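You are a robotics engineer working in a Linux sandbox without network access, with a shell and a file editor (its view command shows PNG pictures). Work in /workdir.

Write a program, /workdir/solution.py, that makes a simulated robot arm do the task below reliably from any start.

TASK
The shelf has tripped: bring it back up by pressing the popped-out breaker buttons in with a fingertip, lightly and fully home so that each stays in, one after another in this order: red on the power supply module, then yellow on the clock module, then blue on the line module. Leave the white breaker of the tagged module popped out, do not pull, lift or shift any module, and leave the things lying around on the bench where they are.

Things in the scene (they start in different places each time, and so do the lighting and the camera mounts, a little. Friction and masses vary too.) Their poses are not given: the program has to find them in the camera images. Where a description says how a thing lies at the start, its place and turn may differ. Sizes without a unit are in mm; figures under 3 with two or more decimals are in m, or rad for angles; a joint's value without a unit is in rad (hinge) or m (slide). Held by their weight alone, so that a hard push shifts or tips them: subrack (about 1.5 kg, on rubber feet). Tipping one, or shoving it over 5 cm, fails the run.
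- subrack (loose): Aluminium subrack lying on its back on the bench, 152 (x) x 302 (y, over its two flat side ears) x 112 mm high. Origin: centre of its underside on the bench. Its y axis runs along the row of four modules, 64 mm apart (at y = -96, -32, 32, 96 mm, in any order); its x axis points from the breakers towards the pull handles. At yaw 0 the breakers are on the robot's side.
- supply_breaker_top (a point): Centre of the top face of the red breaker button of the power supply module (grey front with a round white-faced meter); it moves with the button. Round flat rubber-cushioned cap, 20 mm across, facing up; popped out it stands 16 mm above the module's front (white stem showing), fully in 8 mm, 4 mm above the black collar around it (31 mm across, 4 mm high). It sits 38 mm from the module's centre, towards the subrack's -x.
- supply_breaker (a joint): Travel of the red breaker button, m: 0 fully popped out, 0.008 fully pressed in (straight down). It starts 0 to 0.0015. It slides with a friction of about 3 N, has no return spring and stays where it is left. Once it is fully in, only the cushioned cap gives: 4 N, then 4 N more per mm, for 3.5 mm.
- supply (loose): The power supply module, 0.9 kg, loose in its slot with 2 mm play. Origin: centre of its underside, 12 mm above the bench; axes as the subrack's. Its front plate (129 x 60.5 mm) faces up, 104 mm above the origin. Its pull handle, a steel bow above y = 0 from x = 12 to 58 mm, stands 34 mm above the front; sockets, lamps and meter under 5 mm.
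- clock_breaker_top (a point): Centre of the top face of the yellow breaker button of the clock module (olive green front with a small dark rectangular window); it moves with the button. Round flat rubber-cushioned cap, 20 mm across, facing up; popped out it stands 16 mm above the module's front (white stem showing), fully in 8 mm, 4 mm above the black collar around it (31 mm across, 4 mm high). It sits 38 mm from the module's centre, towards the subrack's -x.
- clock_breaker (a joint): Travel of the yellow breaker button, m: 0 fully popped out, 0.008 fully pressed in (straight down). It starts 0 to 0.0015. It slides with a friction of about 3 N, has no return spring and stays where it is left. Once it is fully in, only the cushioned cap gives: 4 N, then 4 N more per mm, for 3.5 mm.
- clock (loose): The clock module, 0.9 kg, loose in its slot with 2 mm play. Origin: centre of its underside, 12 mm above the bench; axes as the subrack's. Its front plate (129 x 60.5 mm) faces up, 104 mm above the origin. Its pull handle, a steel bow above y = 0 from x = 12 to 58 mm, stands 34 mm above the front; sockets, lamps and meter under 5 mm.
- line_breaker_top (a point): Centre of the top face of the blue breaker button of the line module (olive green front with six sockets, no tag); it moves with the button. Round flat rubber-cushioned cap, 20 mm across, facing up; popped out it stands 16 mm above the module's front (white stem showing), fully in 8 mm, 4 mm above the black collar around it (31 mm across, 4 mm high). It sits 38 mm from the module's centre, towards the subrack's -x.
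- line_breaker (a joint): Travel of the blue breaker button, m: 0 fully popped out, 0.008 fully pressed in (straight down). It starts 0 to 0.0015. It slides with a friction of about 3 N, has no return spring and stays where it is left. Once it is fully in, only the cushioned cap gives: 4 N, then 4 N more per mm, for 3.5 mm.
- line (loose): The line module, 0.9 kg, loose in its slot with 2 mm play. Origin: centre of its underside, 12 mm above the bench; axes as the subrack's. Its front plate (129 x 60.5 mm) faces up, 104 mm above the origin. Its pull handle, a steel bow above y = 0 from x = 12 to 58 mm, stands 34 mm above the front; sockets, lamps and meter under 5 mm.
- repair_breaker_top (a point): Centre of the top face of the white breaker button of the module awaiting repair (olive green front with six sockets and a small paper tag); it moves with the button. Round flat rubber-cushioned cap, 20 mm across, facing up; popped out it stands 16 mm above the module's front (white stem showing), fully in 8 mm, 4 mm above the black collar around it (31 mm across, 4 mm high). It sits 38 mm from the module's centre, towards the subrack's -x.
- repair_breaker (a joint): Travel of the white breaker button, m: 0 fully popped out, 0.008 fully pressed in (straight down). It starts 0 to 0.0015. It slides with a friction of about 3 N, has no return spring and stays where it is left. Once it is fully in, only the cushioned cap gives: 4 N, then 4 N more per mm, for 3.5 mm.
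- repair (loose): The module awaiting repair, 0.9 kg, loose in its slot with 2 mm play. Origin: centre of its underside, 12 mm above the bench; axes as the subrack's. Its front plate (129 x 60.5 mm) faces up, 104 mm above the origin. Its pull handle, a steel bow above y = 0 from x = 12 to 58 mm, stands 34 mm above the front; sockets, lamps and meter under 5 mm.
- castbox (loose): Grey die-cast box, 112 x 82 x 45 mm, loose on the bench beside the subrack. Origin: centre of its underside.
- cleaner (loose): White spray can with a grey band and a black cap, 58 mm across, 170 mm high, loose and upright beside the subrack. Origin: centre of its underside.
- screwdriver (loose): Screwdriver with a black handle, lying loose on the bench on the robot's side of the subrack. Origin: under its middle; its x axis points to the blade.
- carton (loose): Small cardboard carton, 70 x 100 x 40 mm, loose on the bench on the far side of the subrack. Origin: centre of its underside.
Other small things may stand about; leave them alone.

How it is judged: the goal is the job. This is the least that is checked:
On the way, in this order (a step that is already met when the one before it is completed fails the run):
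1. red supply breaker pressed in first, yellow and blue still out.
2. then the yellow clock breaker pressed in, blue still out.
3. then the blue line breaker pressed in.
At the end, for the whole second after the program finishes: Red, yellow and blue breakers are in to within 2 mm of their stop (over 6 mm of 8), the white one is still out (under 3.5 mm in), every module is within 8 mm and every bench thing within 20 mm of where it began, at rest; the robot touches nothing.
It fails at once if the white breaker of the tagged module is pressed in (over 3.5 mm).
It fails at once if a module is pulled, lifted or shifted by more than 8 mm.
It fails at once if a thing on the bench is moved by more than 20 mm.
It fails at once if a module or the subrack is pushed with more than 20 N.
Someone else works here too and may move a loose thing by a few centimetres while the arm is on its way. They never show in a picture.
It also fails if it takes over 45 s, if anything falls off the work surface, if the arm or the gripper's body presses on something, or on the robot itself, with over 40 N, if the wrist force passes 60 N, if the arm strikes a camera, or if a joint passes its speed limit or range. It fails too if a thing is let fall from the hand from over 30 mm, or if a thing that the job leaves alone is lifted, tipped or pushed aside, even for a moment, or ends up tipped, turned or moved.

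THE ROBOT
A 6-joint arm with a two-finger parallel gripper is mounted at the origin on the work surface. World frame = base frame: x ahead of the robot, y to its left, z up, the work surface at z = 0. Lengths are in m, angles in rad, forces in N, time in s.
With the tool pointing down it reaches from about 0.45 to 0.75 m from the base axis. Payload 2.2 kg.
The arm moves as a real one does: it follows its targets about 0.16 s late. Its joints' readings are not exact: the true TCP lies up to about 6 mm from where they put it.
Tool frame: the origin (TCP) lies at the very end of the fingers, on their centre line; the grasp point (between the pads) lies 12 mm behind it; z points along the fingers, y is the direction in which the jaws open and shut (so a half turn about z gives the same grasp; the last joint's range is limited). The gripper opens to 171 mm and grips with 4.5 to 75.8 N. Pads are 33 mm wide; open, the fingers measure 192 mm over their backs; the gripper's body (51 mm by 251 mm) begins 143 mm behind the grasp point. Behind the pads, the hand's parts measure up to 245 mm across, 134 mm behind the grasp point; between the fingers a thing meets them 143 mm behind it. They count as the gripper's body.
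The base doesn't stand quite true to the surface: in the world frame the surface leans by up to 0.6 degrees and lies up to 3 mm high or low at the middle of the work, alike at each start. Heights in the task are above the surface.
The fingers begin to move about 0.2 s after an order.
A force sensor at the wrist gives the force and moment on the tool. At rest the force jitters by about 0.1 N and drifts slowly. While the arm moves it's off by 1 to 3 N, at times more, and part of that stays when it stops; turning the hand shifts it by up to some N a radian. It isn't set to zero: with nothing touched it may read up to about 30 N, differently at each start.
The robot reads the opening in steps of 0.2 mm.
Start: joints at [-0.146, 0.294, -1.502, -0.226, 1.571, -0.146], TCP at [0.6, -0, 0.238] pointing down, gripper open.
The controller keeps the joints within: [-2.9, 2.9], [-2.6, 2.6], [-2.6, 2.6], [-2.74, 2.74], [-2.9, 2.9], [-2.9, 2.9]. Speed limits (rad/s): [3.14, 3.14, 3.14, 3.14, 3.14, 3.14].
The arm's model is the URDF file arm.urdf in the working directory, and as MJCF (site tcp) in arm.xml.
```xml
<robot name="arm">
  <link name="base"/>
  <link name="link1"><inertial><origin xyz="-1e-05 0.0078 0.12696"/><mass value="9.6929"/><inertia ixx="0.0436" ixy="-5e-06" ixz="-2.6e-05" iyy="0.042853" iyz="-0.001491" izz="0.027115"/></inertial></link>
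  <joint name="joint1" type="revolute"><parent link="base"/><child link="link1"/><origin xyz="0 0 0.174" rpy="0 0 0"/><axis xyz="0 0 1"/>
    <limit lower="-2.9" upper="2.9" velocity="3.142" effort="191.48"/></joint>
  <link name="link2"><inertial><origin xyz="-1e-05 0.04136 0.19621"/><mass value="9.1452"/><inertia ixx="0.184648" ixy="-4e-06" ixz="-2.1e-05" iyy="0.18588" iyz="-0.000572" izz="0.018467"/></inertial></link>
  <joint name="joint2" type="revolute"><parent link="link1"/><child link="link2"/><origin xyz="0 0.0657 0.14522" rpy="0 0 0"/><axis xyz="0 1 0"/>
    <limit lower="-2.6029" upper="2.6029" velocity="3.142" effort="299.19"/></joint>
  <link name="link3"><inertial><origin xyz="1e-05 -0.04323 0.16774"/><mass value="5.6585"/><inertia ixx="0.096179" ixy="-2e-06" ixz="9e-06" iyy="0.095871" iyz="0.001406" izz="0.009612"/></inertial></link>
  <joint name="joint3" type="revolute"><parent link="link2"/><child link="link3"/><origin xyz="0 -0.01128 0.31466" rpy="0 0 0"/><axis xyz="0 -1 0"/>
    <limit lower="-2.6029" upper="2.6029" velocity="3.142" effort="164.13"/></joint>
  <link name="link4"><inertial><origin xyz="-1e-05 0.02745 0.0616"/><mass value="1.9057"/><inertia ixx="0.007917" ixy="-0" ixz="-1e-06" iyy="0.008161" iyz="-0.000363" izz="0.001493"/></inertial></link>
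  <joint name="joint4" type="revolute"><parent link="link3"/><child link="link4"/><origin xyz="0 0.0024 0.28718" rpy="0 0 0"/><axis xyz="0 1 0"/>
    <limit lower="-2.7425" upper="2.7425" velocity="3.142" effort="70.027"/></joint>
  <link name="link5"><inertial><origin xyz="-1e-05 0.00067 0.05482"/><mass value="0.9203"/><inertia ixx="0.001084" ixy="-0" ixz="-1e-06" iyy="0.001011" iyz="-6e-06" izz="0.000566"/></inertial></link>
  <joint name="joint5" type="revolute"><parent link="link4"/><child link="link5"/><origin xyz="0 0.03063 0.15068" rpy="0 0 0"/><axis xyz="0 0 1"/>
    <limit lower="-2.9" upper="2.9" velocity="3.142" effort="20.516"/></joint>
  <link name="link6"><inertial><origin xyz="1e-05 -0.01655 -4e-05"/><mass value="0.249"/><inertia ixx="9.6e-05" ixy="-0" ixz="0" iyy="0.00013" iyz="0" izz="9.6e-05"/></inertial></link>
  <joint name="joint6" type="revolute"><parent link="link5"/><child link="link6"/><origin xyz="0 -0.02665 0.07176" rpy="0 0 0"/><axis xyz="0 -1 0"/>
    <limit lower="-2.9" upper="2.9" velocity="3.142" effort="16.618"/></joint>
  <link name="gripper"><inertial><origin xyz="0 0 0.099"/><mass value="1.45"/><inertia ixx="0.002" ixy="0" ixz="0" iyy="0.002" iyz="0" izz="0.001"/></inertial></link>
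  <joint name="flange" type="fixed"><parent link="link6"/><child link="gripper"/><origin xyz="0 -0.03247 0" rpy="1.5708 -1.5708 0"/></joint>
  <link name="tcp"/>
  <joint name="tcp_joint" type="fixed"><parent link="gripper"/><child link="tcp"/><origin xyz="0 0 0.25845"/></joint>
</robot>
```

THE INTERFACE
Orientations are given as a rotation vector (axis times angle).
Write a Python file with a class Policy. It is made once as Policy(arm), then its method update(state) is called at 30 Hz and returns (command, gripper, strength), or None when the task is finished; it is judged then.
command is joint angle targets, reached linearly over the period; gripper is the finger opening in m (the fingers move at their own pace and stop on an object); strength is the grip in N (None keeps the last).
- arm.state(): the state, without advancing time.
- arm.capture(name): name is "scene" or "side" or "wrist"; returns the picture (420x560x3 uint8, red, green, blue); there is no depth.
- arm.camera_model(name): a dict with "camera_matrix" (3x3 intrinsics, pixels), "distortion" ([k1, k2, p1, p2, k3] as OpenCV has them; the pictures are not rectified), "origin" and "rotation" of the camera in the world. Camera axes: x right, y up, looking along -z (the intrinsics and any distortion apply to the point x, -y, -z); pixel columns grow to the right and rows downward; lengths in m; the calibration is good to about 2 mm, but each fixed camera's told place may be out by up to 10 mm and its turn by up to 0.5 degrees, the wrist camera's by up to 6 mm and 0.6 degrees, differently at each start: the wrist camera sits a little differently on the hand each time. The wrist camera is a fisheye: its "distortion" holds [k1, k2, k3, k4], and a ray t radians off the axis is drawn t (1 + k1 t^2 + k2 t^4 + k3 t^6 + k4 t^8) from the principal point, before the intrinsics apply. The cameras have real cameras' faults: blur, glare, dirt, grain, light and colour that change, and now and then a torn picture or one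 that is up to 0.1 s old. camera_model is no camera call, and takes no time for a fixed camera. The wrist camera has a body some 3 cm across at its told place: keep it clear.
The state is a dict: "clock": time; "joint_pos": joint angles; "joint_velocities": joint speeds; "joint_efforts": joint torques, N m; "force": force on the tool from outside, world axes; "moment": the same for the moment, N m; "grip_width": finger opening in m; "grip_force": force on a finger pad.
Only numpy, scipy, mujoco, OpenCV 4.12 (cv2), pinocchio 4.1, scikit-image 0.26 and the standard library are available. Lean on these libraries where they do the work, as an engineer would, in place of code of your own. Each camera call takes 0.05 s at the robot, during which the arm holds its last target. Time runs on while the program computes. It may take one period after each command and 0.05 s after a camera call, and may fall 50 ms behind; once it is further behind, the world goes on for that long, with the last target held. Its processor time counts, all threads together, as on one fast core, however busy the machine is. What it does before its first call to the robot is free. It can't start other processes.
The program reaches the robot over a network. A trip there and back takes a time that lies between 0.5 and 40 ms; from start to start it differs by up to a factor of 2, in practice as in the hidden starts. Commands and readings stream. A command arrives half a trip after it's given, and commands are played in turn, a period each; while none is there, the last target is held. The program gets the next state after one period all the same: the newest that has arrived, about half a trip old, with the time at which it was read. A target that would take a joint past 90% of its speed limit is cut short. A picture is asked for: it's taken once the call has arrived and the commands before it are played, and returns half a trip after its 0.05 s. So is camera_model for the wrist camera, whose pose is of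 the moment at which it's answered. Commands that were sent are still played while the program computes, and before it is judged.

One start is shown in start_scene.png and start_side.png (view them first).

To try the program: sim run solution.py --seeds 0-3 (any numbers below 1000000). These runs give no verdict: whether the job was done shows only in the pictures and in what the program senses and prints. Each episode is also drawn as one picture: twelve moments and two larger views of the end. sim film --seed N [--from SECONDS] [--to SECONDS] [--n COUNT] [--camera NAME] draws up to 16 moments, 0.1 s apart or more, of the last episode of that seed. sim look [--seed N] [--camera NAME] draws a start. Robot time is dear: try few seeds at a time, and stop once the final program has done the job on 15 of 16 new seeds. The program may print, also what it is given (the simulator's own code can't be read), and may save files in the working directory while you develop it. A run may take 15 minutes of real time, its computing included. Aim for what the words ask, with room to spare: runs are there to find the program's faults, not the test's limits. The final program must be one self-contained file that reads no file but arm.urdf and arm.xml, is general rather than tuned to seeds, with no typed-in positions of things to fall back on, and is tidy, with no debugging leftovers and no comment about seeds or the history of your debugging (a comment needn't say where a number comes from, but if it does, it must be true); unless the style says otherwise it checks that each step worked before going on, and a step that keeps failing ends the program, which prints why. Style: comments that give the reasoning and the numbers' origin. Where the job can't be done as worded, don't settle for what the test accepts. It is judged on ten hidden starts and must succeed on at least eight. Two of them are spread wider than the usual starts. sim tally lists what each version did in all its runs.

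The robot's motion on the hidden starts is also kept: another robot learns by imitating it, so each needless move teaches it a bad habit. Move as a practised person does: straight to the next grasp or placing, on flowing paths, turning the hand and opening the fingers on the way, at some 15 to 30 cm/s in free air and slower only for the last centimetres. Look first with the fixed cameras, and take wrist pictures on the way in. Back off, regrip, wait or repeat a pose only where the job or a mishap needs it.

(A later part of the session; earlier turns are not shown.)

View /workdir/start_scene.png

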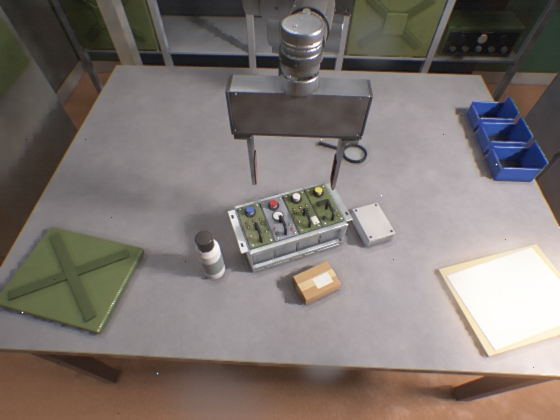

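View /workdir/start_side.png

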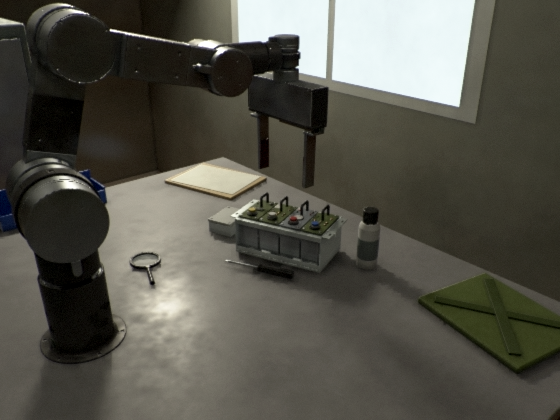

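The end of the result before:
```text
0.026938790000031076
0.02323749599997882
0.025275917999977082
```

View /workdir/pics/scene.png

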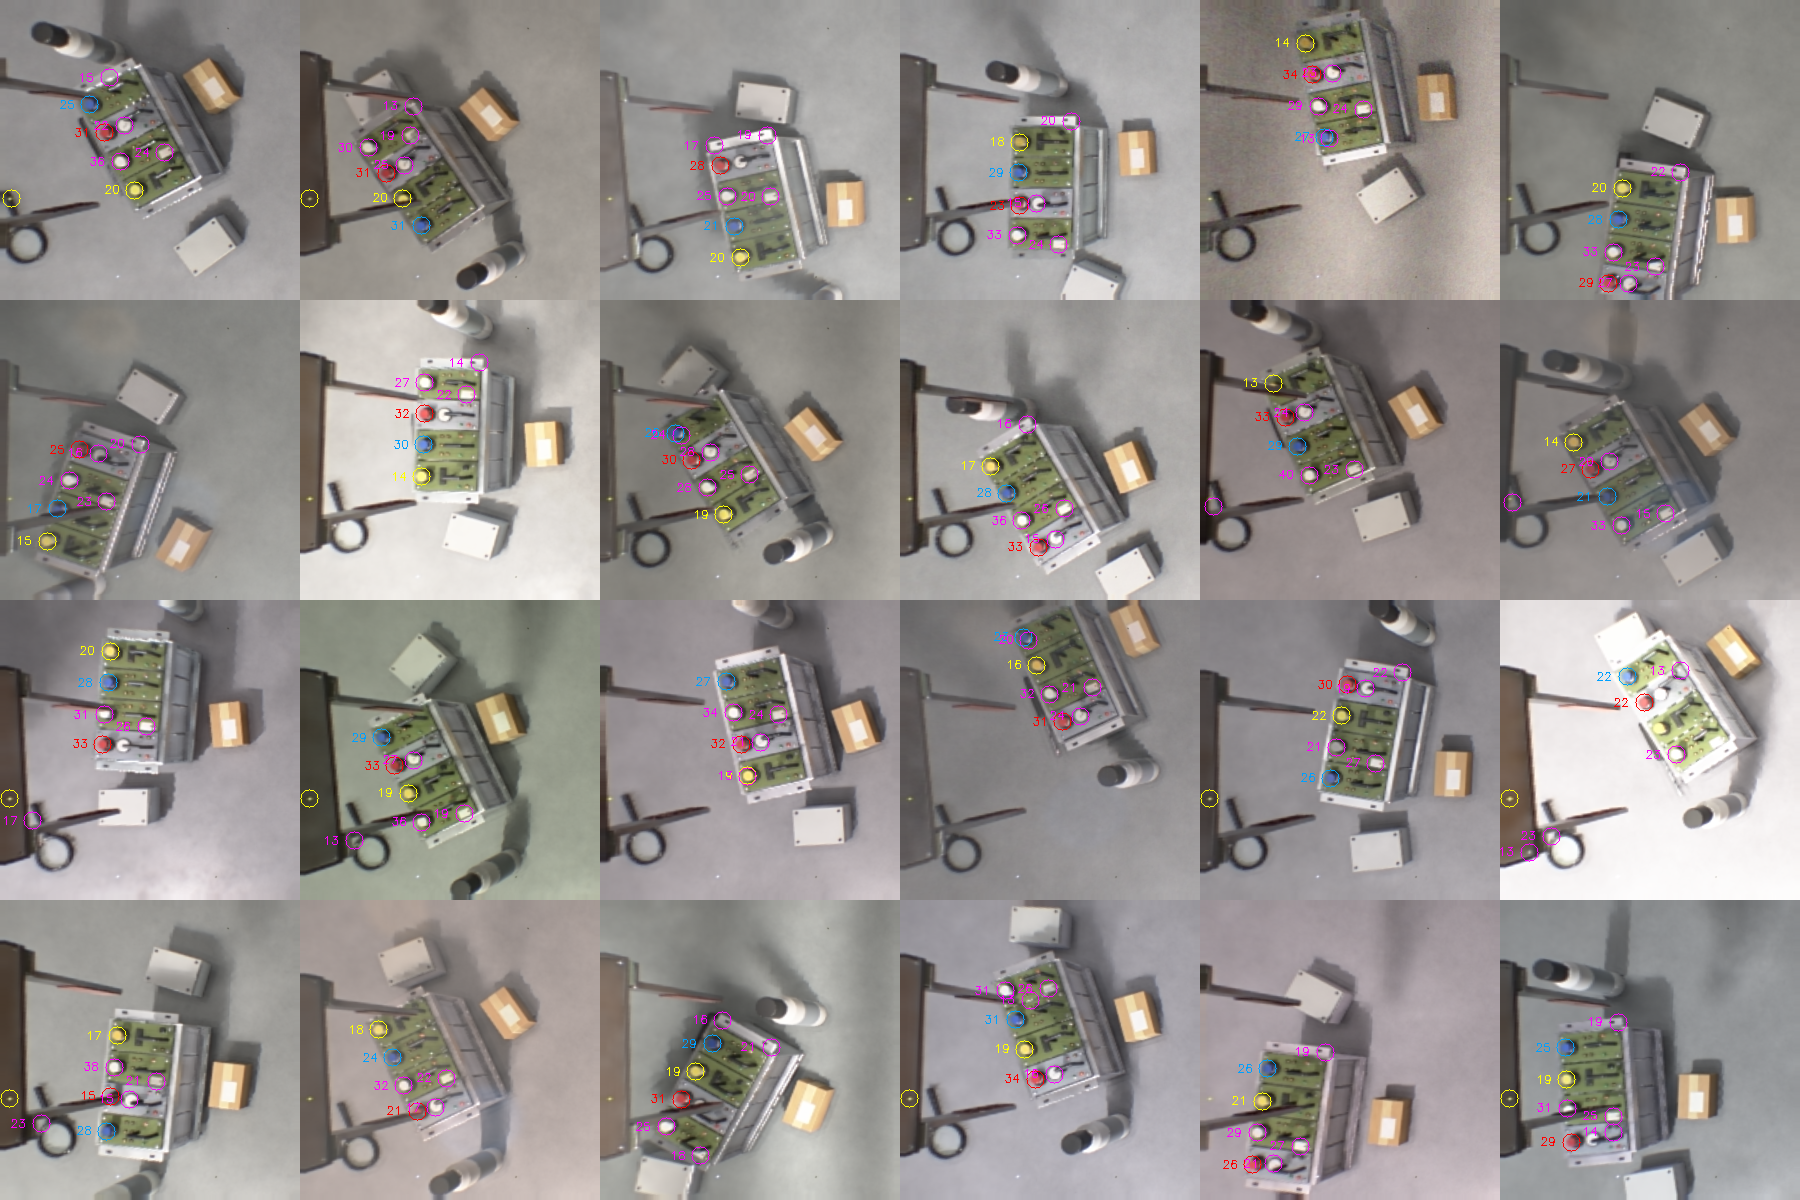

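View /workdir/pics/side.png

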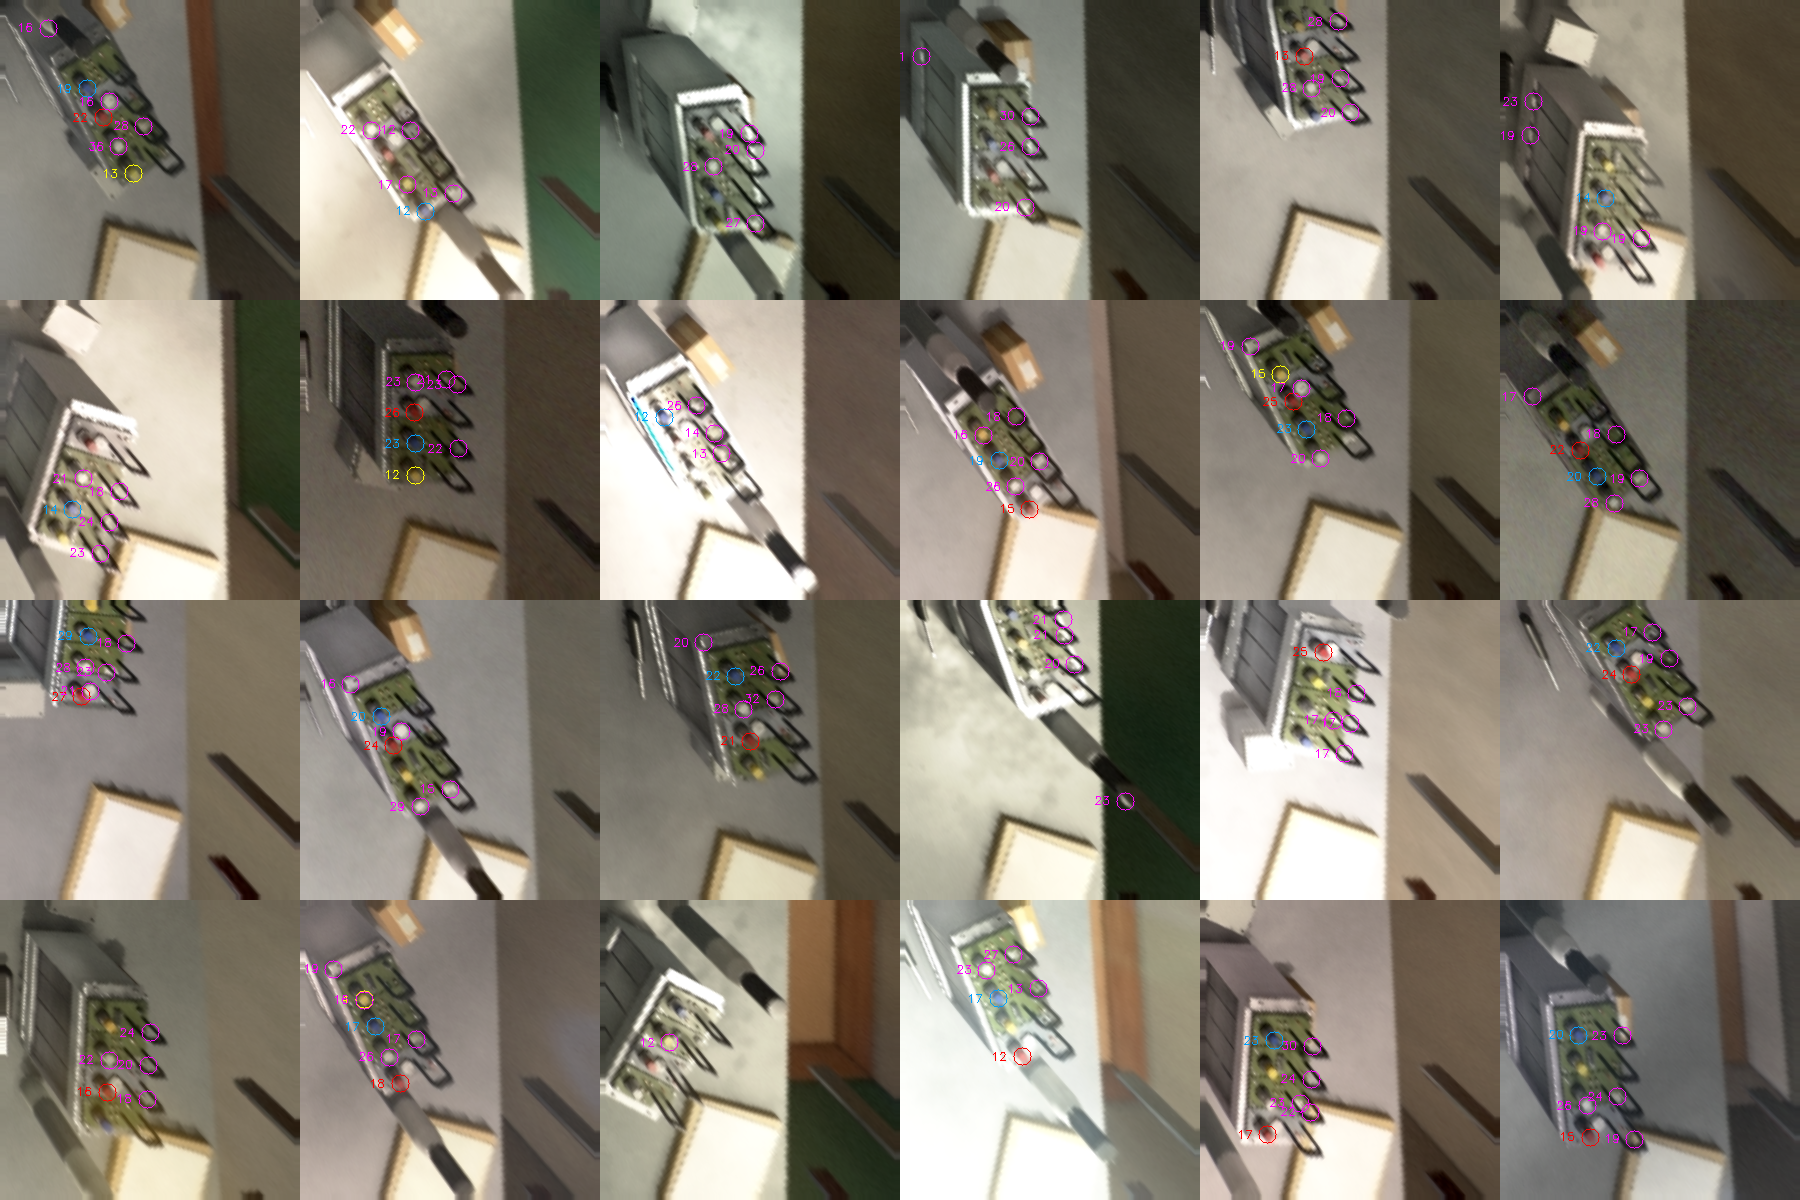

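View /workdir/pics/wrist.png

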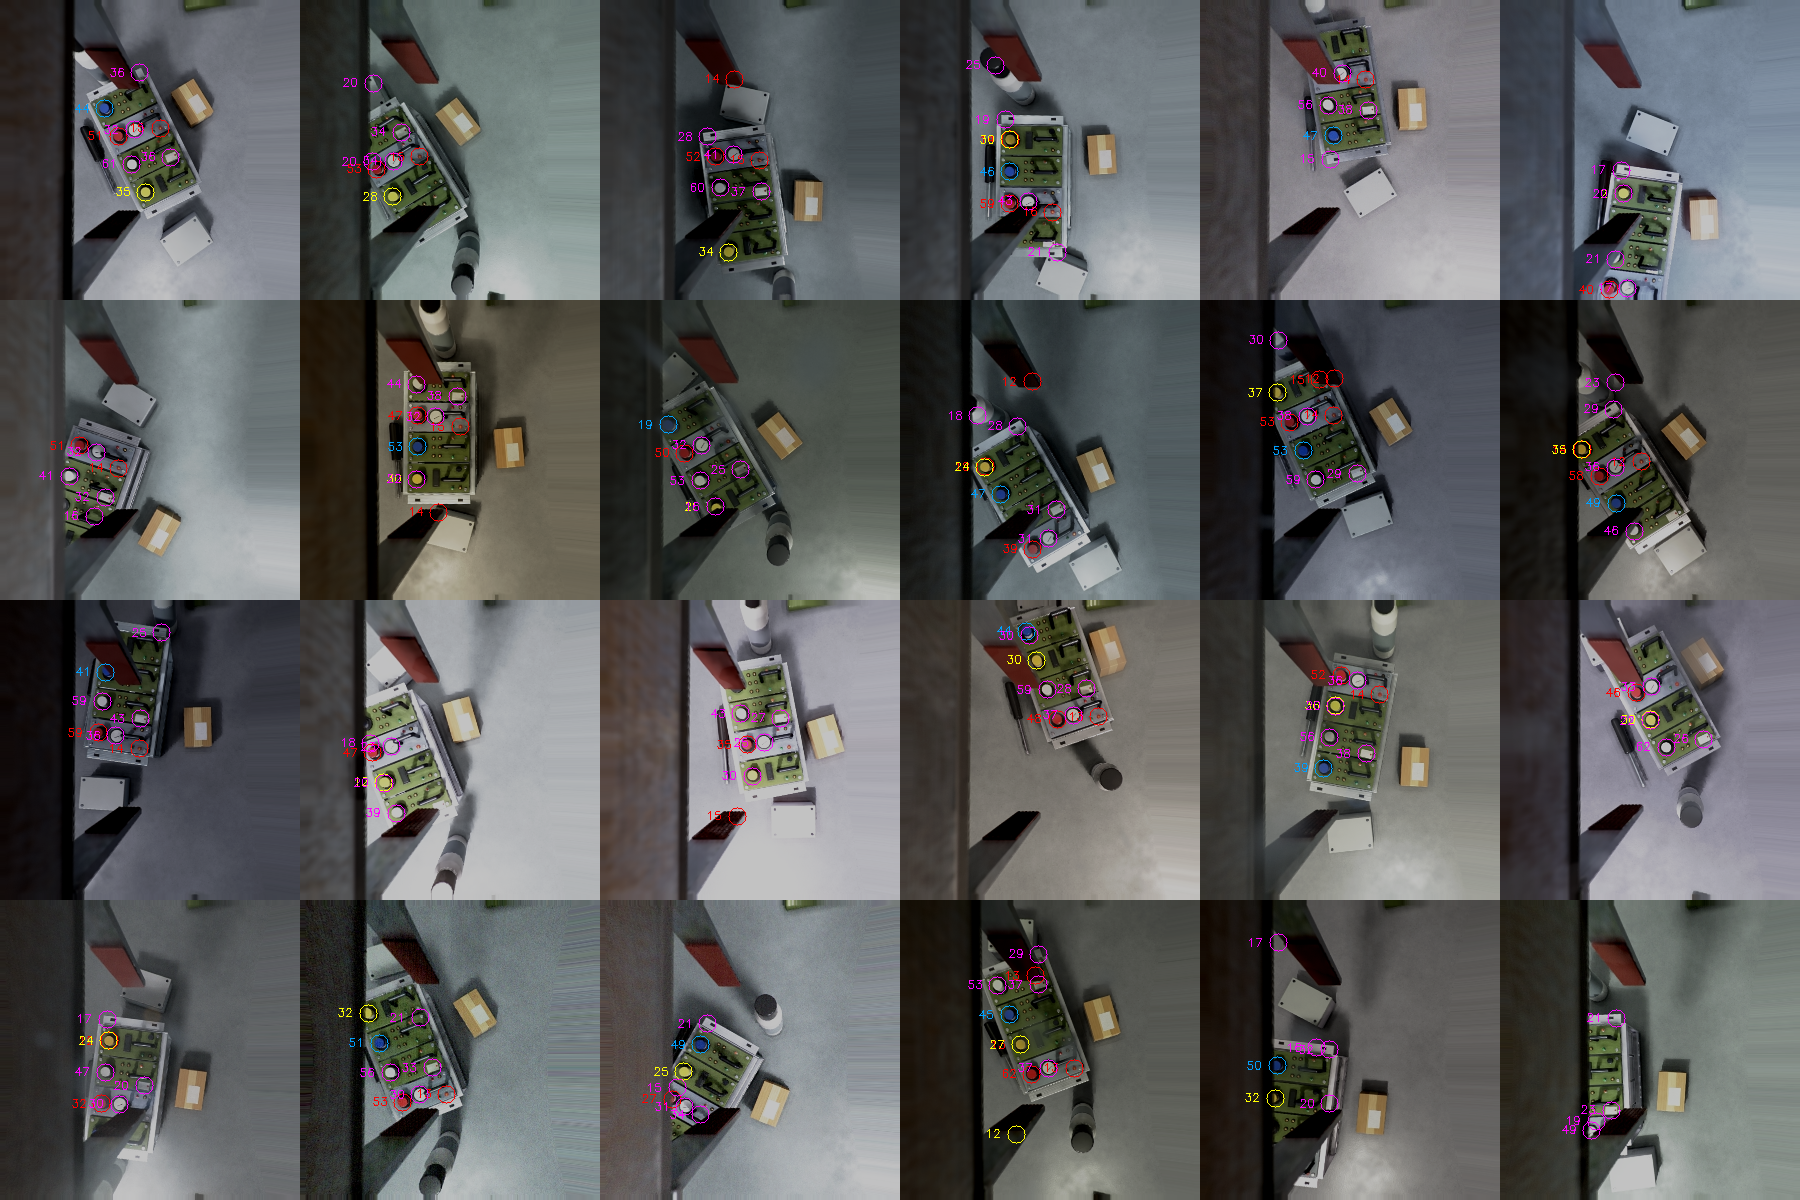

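```bash
cd /workdir; cat > solution.py <<'E'
"""Reset the tripped shelf: press the red, yellow and blue breakers home, in that order.

The four caps stand in a row at a known pitch and height, so any one picture, redrawn as a
plan view at that height, gives the row's place.  The fixed cameras give the order of the
colours and a first aim.  The wrist camera corrects the aim on the way in and just above each
cap, since the subrack may be moved meanwhile.  The shut fingers make one flat fingertip, and
the depth of each press is found by feel, since heights are only known to about a centimetre.

Lengths are in m, forces in N, times in s.  Points in the plan are complex numbers, x + iy.
"""
import itertools
from collections import namedtuple

import cv2
import mujoco
import numpy as np
from scipy.interpolate import CubicHermiteSpline
from scipy.spatial.transform import Rotation

cv2.setNumThreads(1)

# --- From the task's description -------------------------------------------------------------
PERIOD = 1 / 30
COLOURS = ("red", "yellow", "blue", "white")
PITCH = 0.064
SLOTS = PITCH * (np.arange(4) - 1.5)    # along the row, from its middle
ORDERS = np.array(list(itertools.permutations(range(4))))   # slot of each colour
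CAP_RADIUS = 0.010
COLLAR_RADIUS = 0.0155
CAP_OUT = 0.012 + 0.104 + 0.016         # module's underside + its front + popped-out cap
TRAVEL = 0.008
FINGER_WIDTH, FINGER_THICKNESS, FINGER_LENGTH = 0.033, (0.192 - 0.171) / 2, 0.143 + 0.012

# --- Seeing ----------------------------------------------------------------------------------
CELL = 0.002                            # plan view's pixel: ten across a cap
CLEAR_CONTRAST = (0.28, 0.17, 0.25, 0.30)
SLOT_TOLERANCE = 0.007

Camera = namedtuple("Camera", "matrix distortion origin rotation fisheye")
Spot = namedtuple("Spot", "colour place vote")


class Failure(Exception):
    """A step that did not work, with the reason."""


def plan(point):
    return complex(point[0], point[1])


def project(camera, points):
    """Pixels of world points."""
    rays = ((points - camera.origin) @ camera.rotation * (1, -1, -1)).reshape(-1, 1, 3)
    lens = cv2.fisheye.projectPoints if camera.fisheye else cv2.projectPoints
    return lens(rays, np.zeros(3), np.zeros(3), camera.matrix, camera.distortion)[0].reshape(-1, 2)


def plan_view(image, camera, centre, size):
    step = 10                           # the lens is smooth: project every 10th cell, interpolate
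    counts = np.ceil(np.array(size) / (step * CELL)).astype(int)
    corner = centre - plan(counts * step - 1) * CELL / 2
    x, y = np.meshgrid(*((np.arange(n) * step + (step - 1) / 2) * CELL for n in counts))
    points = np.stack([corner.real + x, corner.imag + y, np.full_like(x, CAP_OUT)], -1)
    pixels = project(camera, points.reshape(-1, 3)).reshape(*x.shape, 2).astype(np.float32)
    grid = cv2.resize(pixels, None, fx=step, fy=step)
    return cv2.remap(image, grid, None, cv2.INTER_LINEAR, borderMode=cv2.BORDER_REPLICATE), corner


def find_spots(image, camera, centre, size):
    view, corner = plan_view(image, camera, centre, size)
    grey = np.median(view[::6, ::6].reshape(-1, 3), axis=0) + 1
    r, g, b = (c * np.float32(grey.mean() / level) for c, level in zip(cv2.split(view), grey))
    low, high = cv2.min(cv2.min(r, g), b), cv2.max(cv2.max(r, g), b)
    tints = r - cv2.max(g, b), cv2.min(r, g) - b, b - (r + g) / 2, low - (high - low) / 2
    n = 7
    radius = CELL * np.hypot(*np.mgrid[-n:n + 1, -n:n + 1])
    face = (radius < 0.85 * CAP_RADIUS).astype(np.float32)[3:-3, 3:-3]
    ring = (abs(radius - n * CELL) < CELL / 2).astype(np.uint8)
    brightness = cv2.blur(high, (7, 7)) + 25
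    spots = []
    for colour, tint in enumerate(tints):
        tint = np.maximum(tint, 0)
        inside = cv2.filter2D(tint, -1, face / face.sum())
        around = (cv2.filter2D(tint, -1, ring / ring.sum()) + cv2.dilate(cv2.blur(tint, (3, 3)), ring)) / 2
        vote = (inside - around) / brightness / CLEAR_CONTRAST[colour]
        peaks = (vote == cv2.dilate(vote, np.ones((9, 9), np.uint8))) & (vote > 0.3)
        found = np.argwhere(peaks[n:-n, n:-n]) + n
        for v, u in sorted(map(tuple, found), key=lambda vu: -vote[vu])[:4]:
            top = cv2.moments(np.maximum(inside[v - 4:v + 5, u - 4:u + 5] - 0.7 * inside[v, u], 0))
            cell = complex(u - 4, v - 4) + complex(top["m10"], top["m01"]) / top["m00"]
            spots.append(Spot(colour, corner + CELL * cell, min(float(vote[v, u]), 1.0)))
    return spots


def match_rows(spots):
    """For each order of the colours: the best row's votes, and its spots by colour."""
    scores, matches = np.zeros(len(ORDERS)), [[] for _ in ORDERS]
    for a, b in itertools.permutations(spots, 2):
        gap = b.place - a.place
        steps = round(abs(gap) / PITCH)
        if (a.colour == b.colour or gap.imag < 0 or not 1 <= steps <= 3
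                or abs(abs(gap) - steps * PITCH) > 0.003 + 0.05 * abs(gap)):
            continue
        on_line = []
        for spot in spots:
            index = (spot.place - a.place) / gap * steps
            if abs(index - round(index.real)) * PITCH < SLOT_TOLERANCE:
                on_line.append((round(index.real), spot))
        for first in range(4 - steps):
            table = {(s.colour, first + i): s for i, s in on_line if 0 <= first + i < 4}
            votes = np.zeros((4, 4))
            for key, spot in table.items():
                votes[key] = spot.vote
            total = votes[np.arange(4), ORDERS].sum(axis=1)
            fits = (ORDERS[:, a.colour] == first) & (ORDERS[:, b.colour] == first + steps)
            for k in np.flatnonzero(fits & (total > scores)):
                scores[k] = total[k]
                matches[k] = [table[key] for key in enumerate(ORDERS[k]) if key in table]
    return scores, matches


def fit_row(spots, order, camera):
    """Places of the four caps, by colour."""
    slots = SLOTS[order]
    design = np.array([[1, slots[s.colour]] for s in spots], complex)
    middle, along = np.linalg.lstsq(design, np.array([s.place for s in spots]), rcond=None)[0]
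    caps = middle + along * slots
    if camera.fisheye and len(spots) > 2:
        below = plan(camera.origin)
        caps = below + (caps - below) / abs(along)
    return caps


class Kinematics:
    def __init__(self):
        self.model = mujoco.MjModel.from_xml_path("arm.xml")
        self.data = mujoco.MjData(self.model)

    def forward(self, joints):
        self.data.qpos[:] = joints
        mujoco.mj_kinematics(self.model, self.data)
        site = self.data.site("tcp")
        return site.xpos.copy(), site.xmat.reshape(3, 3).copy()

    def inverse(self, position, rotation, joints):
        jacobian = np.zeros((6, 6))
        for _ in range(20):
            p, r = self.forward(joints)
            error = np.r_[position - p, Rotation.from_matrix(rotation @ r.T).as_rotvec()]
            if np.linalg.norm(error) < 1e-5:
                if np.all(abs(joints) < self.model.jnt_range[:, 1] - 0.02):
                    return joints
                break
            mujoco.mj_comPos(self.model, self.data)
            mujoco.mj_jacSite(self.model, self.data, jacobian[:3], jacobian[3:], self.data.site("tcp").id)
            joints = joints + np.linalg.solve(jacobian, error)
        raise Failure(f"the point {np.round(position, 3)} is out of reach")


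DOWN = np.diag([1.0, -1.0, -1.0])
CRUISE = 0.28
HOVER = 0.025
DESCENT = 0.05


class Policy:
    def __init__(self, arm):
        self.kinematics = Kinematics()
        self.arm = arm
        self.votes = np.zeros(len(ORDERS))
        self.caps = None
        self.stops = {}
        self.script = self.run()

    def update(self, state):
        self.state = state
        try:
            return next(self.script, None)
        except Failure as why:
            print(f"Stopped: {why}.")
            return None

    # --- Looking ---
    def look(self, name):
        image = self.arm.capture(name)
        if name == "wrist":
            self.state = self.arm.state()
            tip, turn = self.kinematics.forward(self.state["joint_pos"] - 0.03 * self.state["joint_velocities"])
            camera = self.mount._replace(origin=tip + turn @ self.mount.origin, rotation=turn @ self.mount.rotation)
        else:
            camera = self.camera(name)
        if self.caps is None:
            spots = find_spots(image, camera, 0.58 + 0j, (0.56, 0.8))
        else:
            spots = find_spots(image, camera, self.caps.mean(), (0.36, 0.40))
        if name == "wrist":
            spots = [s for s in spots if not self.behind_finger(s.place, camera, tip, turn)]
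        below = plan(camera.origin)
        deeper = 1 + TRAVEL / (camera.origin[2] - CAP_OUT)
        spots = [s._replace(place=below + (s.place - below) * deeper) if s.colour in self.stops else s for s in spots]
        scores, matches = match_rows(spots)
        self.votes += scores
        return camera, matches

    def camera(self, name):
        model = self.arm.camera_model(name)
        return Camera(np.array(model["camera_matrix"], float), np.array(model["distortion"], float),
                      np.array(model["origin"], float), Rotation.from_rotvec(model["rotation"]).as_matrix(),
                      name == "wrist")

    def behind_finger(self, place, camera, tip, turn):
        half = self.state["grip_width"] / 2
        for side in (-1, 1):
            corners = np.array(list(itertools.product(
                (-FINGER_WIDTH / 2, FINGER_WIDTH / 2), (side * half, side * (half + FINGER_THICKNESS)),
                (0, -FINGER_LENGTH))))
            rays = tip + corners @ turn.T - camera.origin
            shadow = camera.origin[:2] + rays[:, :2] * (CAP_OUT - camera.origin[2]) / rays[:, 2:]
            hull = cv2.convexHull(shadow.astype(np.float32))
            if cv2.pointPolygonTest(hull, (place.real, place.imag), True) > -CAP_RADIUS:
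                return True
        return False

    def survey(self):
        views = []
        for name in itertools.islice(itertools.cycle(("scene", "side", "wrist")), 24):
            yield self.command()
            views.append((name, *self.look(name)))
            second, best = np.argsort(self.votes)[-2:]
            name, camera, matches = max(views, key=lambda v: sum(s.vote for s in v[2][best]))
            if self.votes[best] - self.votes[second] > 0.5 and len(matches[best]) >= 3:
                self.caps = fit_row(matches[best], ORDERS[best], camera)
                return
        raise Failure("the row of breakers could not be made out in the pictures")

    def sight(self):
        camera, matches = self.look("wrist")
        best = np.argmax(self.votes)
        if sum(s.vote for s in matches[best]) < 1.6:
            return None
        return fit_row(matches[best], ORDERS[best], camera)

    # --- Moving ---
    def command(self):
        x, y, z, yaw = self.target
        turn = Rotation.from_rotvec([0, 0, yaw]).as_matrix() @ DOWN
        self.joints = self.kinematics.inverse(np.array([x, y, z]), turn, self.joints)
        return self.joints, 0.0, 20.0

    def goal(self, colour):
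        order = ORDERS[np.argmax(self.votes)]
        along = self.caps[np.argmax(order)] - self.caps[np.argmin(order)]
        return np.array([self.caps[colour].real, self.caps[colour].imag, np.angle(along / 1j)])

    def height(self):
        return self.kinematics.forward(self.state["joint_pos"])[0][2]

    def cap_top(self):
        return np.mean(list(self.stops.values())) + TRAVEL if self.stops else CAP_OUT

    def travel(self, colour, first):
        flat = [0, 1, 3]
        distance = np.linalg.norm(self.goal(colour)[:2] - self.target[:2])
        low = self.cap_top() + (0.015 if first else 0.006)
        if first:
            wait = 0
            duration = max(1.5 * distance / CRUISE, 1.1)
            z = CubicHermiteSpline([0, duration + 0.3], [self.target[2], low], [0, -0.03])
        else:
            wait = 0.1
            duration = max(1.5 * distance / CRUISE, 0.5)
            high = self.cap_top() + HOVER
            z = CubicHermiteSpline([0, 0.35, duration - 0.1, wait + duration + 0.2], [self.target[2], high, high, low], [0, 0, 0, -0.03])
        end = wait + duration
        path = CubicHermiteSpline([wait, end], [self.target[flat], self.goal(colour)], np.zeros((2, 3)))
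        t, looked = 0, not first
        while t < z.x[-1]:
            t += PERIOD
            self.target[flat] = path(np.clip(t, path.x[0], end))
            self.target[2] = z(min(t, z.x[-1]))
            yield self.command()
            if not looked and t > 0.6 * end:
                looked = True
                caps = self.sight()
                if caps is not None:
                    self.caps = caps
                    path = CubicHermiteSpline([t, end], [path(t), self.goal(colour)], [path(t, 1), np.zeros(3)])

    def press(self, colour):
        caps = self.sight()
        if caps is None:
            raise Failure("lost")
        self.caps = caps
        zero = self.state["force"][2]
        while True:
            self.target[[0, 1, 3]] += 0.3 * (self.goal(colour) - self.target[[0, 1, 3]])
            self.target[2] -= 0.007 * PERIOD
            yield self.command()
            push = self.state["force"][2] - zero
            if push > 8:
                self.stops[colour] = self.height() + 0.001
                return
            if self.target[2] < 0.11:
                raise Failure("nothing")

    def run(self):
        tip, turn = self.kinematics.forward(self.state["joint_pos"])
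        self.joints = np.array(self.state["joint_pos"])
        self.target = np.r_[tip, np.angle(plan(turn[:, 0]))]
        wrist = self.camera("wrist")
        self.mount = wrist._replace(origin=turn.T @ (wrist.origin - tip), rotation=turn.T @ wrist.rotation)
        yield from self.survey()
        for colour in range(3):
            yield from self.travel(colour, colour == 0)
            yield from self.press(colour)
        z = CubicHermiteSpline([0, 0.5], [self.target[2], self.target[2] + 0.06], [0, 0])
        for t in np.arange(1, 22) * PERIOD:
            self.target[2] = z(min(t, 0.5))
            yield self.command()
E
cat > dev/mk.sh <<'E'
#!/bin/bash
# solution + logging -> dev/logged.py
cat /workdir/solution.py /workdir/dev/tail.py > /workdir/dev/logged.py
E
cat > dev/tail.py <<'E'

import pickle, time, os
_P=Policy
class _Arm:
    def __init__(s,arm,log): s.a=arm; s.log=log
    def state(s): return s.a.state()
    def camera_model(s,n):
        m=s.a.camera_model(n); s.log['models'][n]=m; return m
    def capture(s,n):
        b=s.a.state(); im=s.a.capture(n); s.log['pics'].append(dict(name=n,im=im,before=b,after=s.a.state())); return im
class Policy(_P):
    def __init__(s,arm):
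        s.log=dict(pics=[],steps=[],models={}); super().__init__(_Arm(arm,s.log))
    def look(s,name):
        t=time.process_time(); r=super().look(name)
        best=int(np.argmax(s.votes)); m=r[1][best]
        caps=fit_row(m,ORDERS[best],r[0]) if len(m)>1 else None
        s.log['pics'][-1].update(camera=tuple(r[0]),caps=caps,order=ORDERS[best],spots=[tuple(x) for x in m],stops=dict(s.stops))
        print('%.2f'%s.log['pics'][-1]['after']['clock'],name,ORDERS[best],[(x.colour,round(x.vote,1)) for x in m],None if caps is None else np.round(caps[:3]*1000,1),'%dms'%((time.process_time()-t)*1e3))
        return r
    def update(s,st):
        r=super().update(st)
        s.log['steps'].append((st,s.target.copy(),None if r is None else np.array(r[0])))
        if r is None:
            s.log['stops']=s.stops
            name='%.4f'%abs(s.log['steps'][0][0]['force'][0]); print('log',name,{k:round(v*1000,1) for k,v in s.stops.items()})
            pickle.dump(s.log,open(f'/workdir/data/r_{name}.pkl','wb'))
        return r
E
chmod +x dev/mk.sh
cat > dev/tv.py <<'E'
import sys,pickle,time;sys.path.insert(0,'.')
from solution import *
recs=[pickle.load(open(f'data/p{k}.pkl','rb'))[0] for k in (0,1)]
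def cam(i):
    m=recs[0][i][2];m2=recs[1][i][2]
    return Camera(m['camera_matrix'],m['distortion'],(m['origin']+m2['origin'])/2,Rotation.from_rotvec((m['rotation']+m2['rotation'])/2).as_matrix(),i==2)
for s in range(10,34):
    o=[]
    for i,name in enumerate(['scene','side','wrist']):
        im=cv2.imread(f'data/look/{name}_{s}.png')[:,:,::-1].copy()
        t=time.perf_counter();sc,m=match_rows(find_spots(im,cam(i),0.58+0j,(.56,.8)));t=time.perf_counter()-t
        b,a=np.argsort(sc)[-2:];o.append(f'{ORDERS[a]} {sc[a]:.1f} +{sc[a]-sc[b]:.1f}')
        if i==0: c=fit_row(m[a],ORDERS[a],cam(0))
    print(s,o,np.round(c.mean(),3),np.round([abs(c).min(),abs(c).max()],2),round(t,3))
k=Kinematics();q=np.array([-0.146,0.294,-1.502,-0.226,1.571,-0.146])
for x in list(np.arange(.6,.25,-.05))+list(np.arange(.3,.9,.05)):
    try: q=k.inverse(np.array([x,0,.12]),DOWN,q);print(round(x,2),q.round(2))
    except Exception as e: print(x,e)
E
python dev/tv.py
```

```text
10 ['[1 3 0 2] 4.0 +1.0', '[1 3 0 2] 3.5 +0.8', '[1 3 0 2] 4.0 +1.0'] (0.525-0.005j) [0.49 0.58] 0.029
11 ['[1 2 3 0] 4.0 +1.0', '[1 2 3 0] 2.0 +0.5', '[3 2 1 0] 2.0 +0.0'] (0.489+0.073j) [0.44 0.56] 0.029
12 ['[0 3 2 1] 4.0 +1.0', '[0 3 2 1] 2.3 +0.3', '[0 3 2 1] 3.0 +1.0'] (0.561+0.123j) [0.54 0.62] 0.03
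13 ['[2 0 1 3] 3.9 +1.0', '[1 0 2 3] 1.1 +0.0', '[3 1 2 0] 3.0 +0.0'] (0.538+0.078j) [0.54 0.56] 0.03
14 ['[1 0 3 2] 4.0 +1.0', '[1 0 3 2] 2.3 +0.0', '[3 2 1 0] 2.0 +0.0'] (0.53-0.119j) [0.54 0.55] 0.029
15 ['[3 0 1 2] 4.0 +1.0', '[3 0 1 2] 2.1 +0.4', '[3 0 1 2] 2.7 +0.7'] (0.531+0.172j) [0.55 0.58] 0.029
16 ['[0 3 2 1] 3.7 +1.0', '[0 3 2 1] 2.5 +0.4', '[1 0 3 2] 2.0 +0.0'] (0.427+0.09j) [0.43 0.46] 0.029
17 ['[1 3 2 0] 4.0 +1.0', '[1 3 2 0] 3.6 +0.8', '[1 3 2 0] 4.0 +1.0'] (0.547-0.041j) [0.55 0.57] 0.03
18 ['[1 3 0 2] 4.0 +1.0', '[3 2 1 0] 1.4 +0.0', '[1 3 0 2] 3.9 +0.9'] (0.499+0.048j) [0.45 0.56] 0.03
19 ['[3 0 1 2] 4.0 +1.0', '[3 0 1 2] 2.2 +0.0', '[3 0 1 2] 3.0 +1.0'] (0.529+0.114j) [0.48 0.61] 0.029
20 ['[1 0 2 3] 3.7 +0.7', '[1 0 2 3] 3.6 +0.7', '[1 0 2 3] 4.0 +1.0'] (0.483-0.039j) [0.47 0.52] 0.03
21 ['[1 0 2 3] 3.9 +0.9', '[1 0 2 3] 3.3 +0.7', '[1 0 2 3] 4.0 +1.0'] (0.496+0.067j) [0.45 0.56] 0.03
22 ['[3 0 1 2] 4.0 +1.0', '[3 0 1 2] 3.9 +1.0', '[2 3 0 1] 3.0 +0.0'] (0.513-0.104j) [0.5  0.56] 0.029
23 ['[1 2 0 3] 4.0 +1.0', '[1 2 0 3] 3.4 +0.9', '[0 1 3 2] 2.8 +0.0'] (0.503+0.059j) [0.46 0.56] 0.03
24 ['[2 3 0 1] 4.0 +1.0', '[2 3 0 1] 3.5 +0.7', '[2 3 0 1] 2.3 +0.0'] (0.575-0.042j) [0.57 0.6 ] 0.029
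25 ['[3 1 0 2] 4.0 +1.0', '[3 2 1 0] 0.0 +0.0', '[3 1 0 2] 4.0 +1.0'] (0.587-0.141j) [0.59 0.63] 0.03
26 ['[0 1 3 2] 3.8 +1.0', '[0 1 3 2] 2.0 +0.4', '[0 1 3 2] 4.0 +1.0'] (0.578-0.037j) [0.56 0.61] 0.03
27 ['[1 2 0 3] 3.3 +1.0', '[1 2 0 3] 3.6 +0.9', '[0 1 3 2] 3.0 +0.0'] (0.603-0.069j) [0.57 0.65] 0.03
28 ['[2 0 3 1] 3.5 +1.0', '[2 0 3 1] 2.5 +0.5', '[3 1 0 2] 3.0 +0.0'] (0.524+0.065j) [0.53 0.54] 0.031
29 ['[3 0 1 2] 3.8 +0.8', '[3 0 1 2] 3.3 +0.7', '[3 0 1 2] 4.0 +1.0'] (0.496+0.042j) [0.46 0.55] 0.03
30 ['[2 1 0 3] 4.0 +1.0', '[3 2 1 0] 1.1 +0.0', '[3 2 1 0] 2.8 +0.0'] (0.478+0.07j) [0.46 0.52] 0.03
31 ['[3 2 1 0] 4.0 +1.0', '[3 2 1 0] 2.8 +0.5', '[3 2 1 0] 4.0 +1.0'] (0.54-0.03j) [0.52 0.57] 0.031
32 ['[3 1 0 2] 4.0 +1.0', '[3 1 0 2] 3.2 +0.6', '[3 2 1 0] 2.0 +0.0'] (0.42+0.134j) [0.44 0.47] 0.03
33 ['[3 1 0 2] 3.0 +0.1', '[3 1 0 2] 3.1 +0.6', '[1 0 2 3] 1.5 +0.0'] (0.437+0.09j) [0.43 0.48] 0.03
0.6 [-0.15  0.45 -1.74 -0.61  1.57 -0.15]
0.55 [-0.16  0.31 -1.94 -0.68  1.57 -0.16]
0.5 [-0.18  0.18 -2.12 -0.73  1.57 -0.18]
0.45 [-0.2   0.03 -2.29 -0.75  1.57 -0.2 ]
0.4 [-0.22 -0.14 -2.45 -0.74  1.57 -0.22]
0.34999999999999976 the point [0.35 0.   0.12] is out of reach
0.2999999999999997 the point [0.3  0.   0.12] is out of reach
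0.3 the point [0.3  0.   0.12] is out of reach
0.35 the point [0.35 0.   0.12] is out of reach
0.4 [-0.22 -0.14 -2.45 -0.74  1.57 -0.22]
0.45 [-0.2   0.03 -2.29 -0.75  1.57 -0.2 ]
0.5 [-0.18  0.18 -2.12 -0.73  1.57 -0.18]
0.55 [-0.16  0.31 -1.94 -0.68  1.57 -0.16]
0.6 [-0.15  0.45 -1.74 -0.61  1.57 -0.15]
0.65 [-0.13  0.58 -1.51 -0.53  1.57 -0.13]
0.7 [-0.13  0.73 -1.26 -0.42  1.57 -0.13]
0.75 [-0.12  0.9  -0.95 -0.27  1.57 -0.12]
0.8 [-0.11  1.14 -0.48 -0.05  1.57 -0.11]
0.8499999999999999 the point [0.85 0.   0.12] is out of reach
0.8999999999999999 the point [0.9  0.   0.12] is out of reach
```

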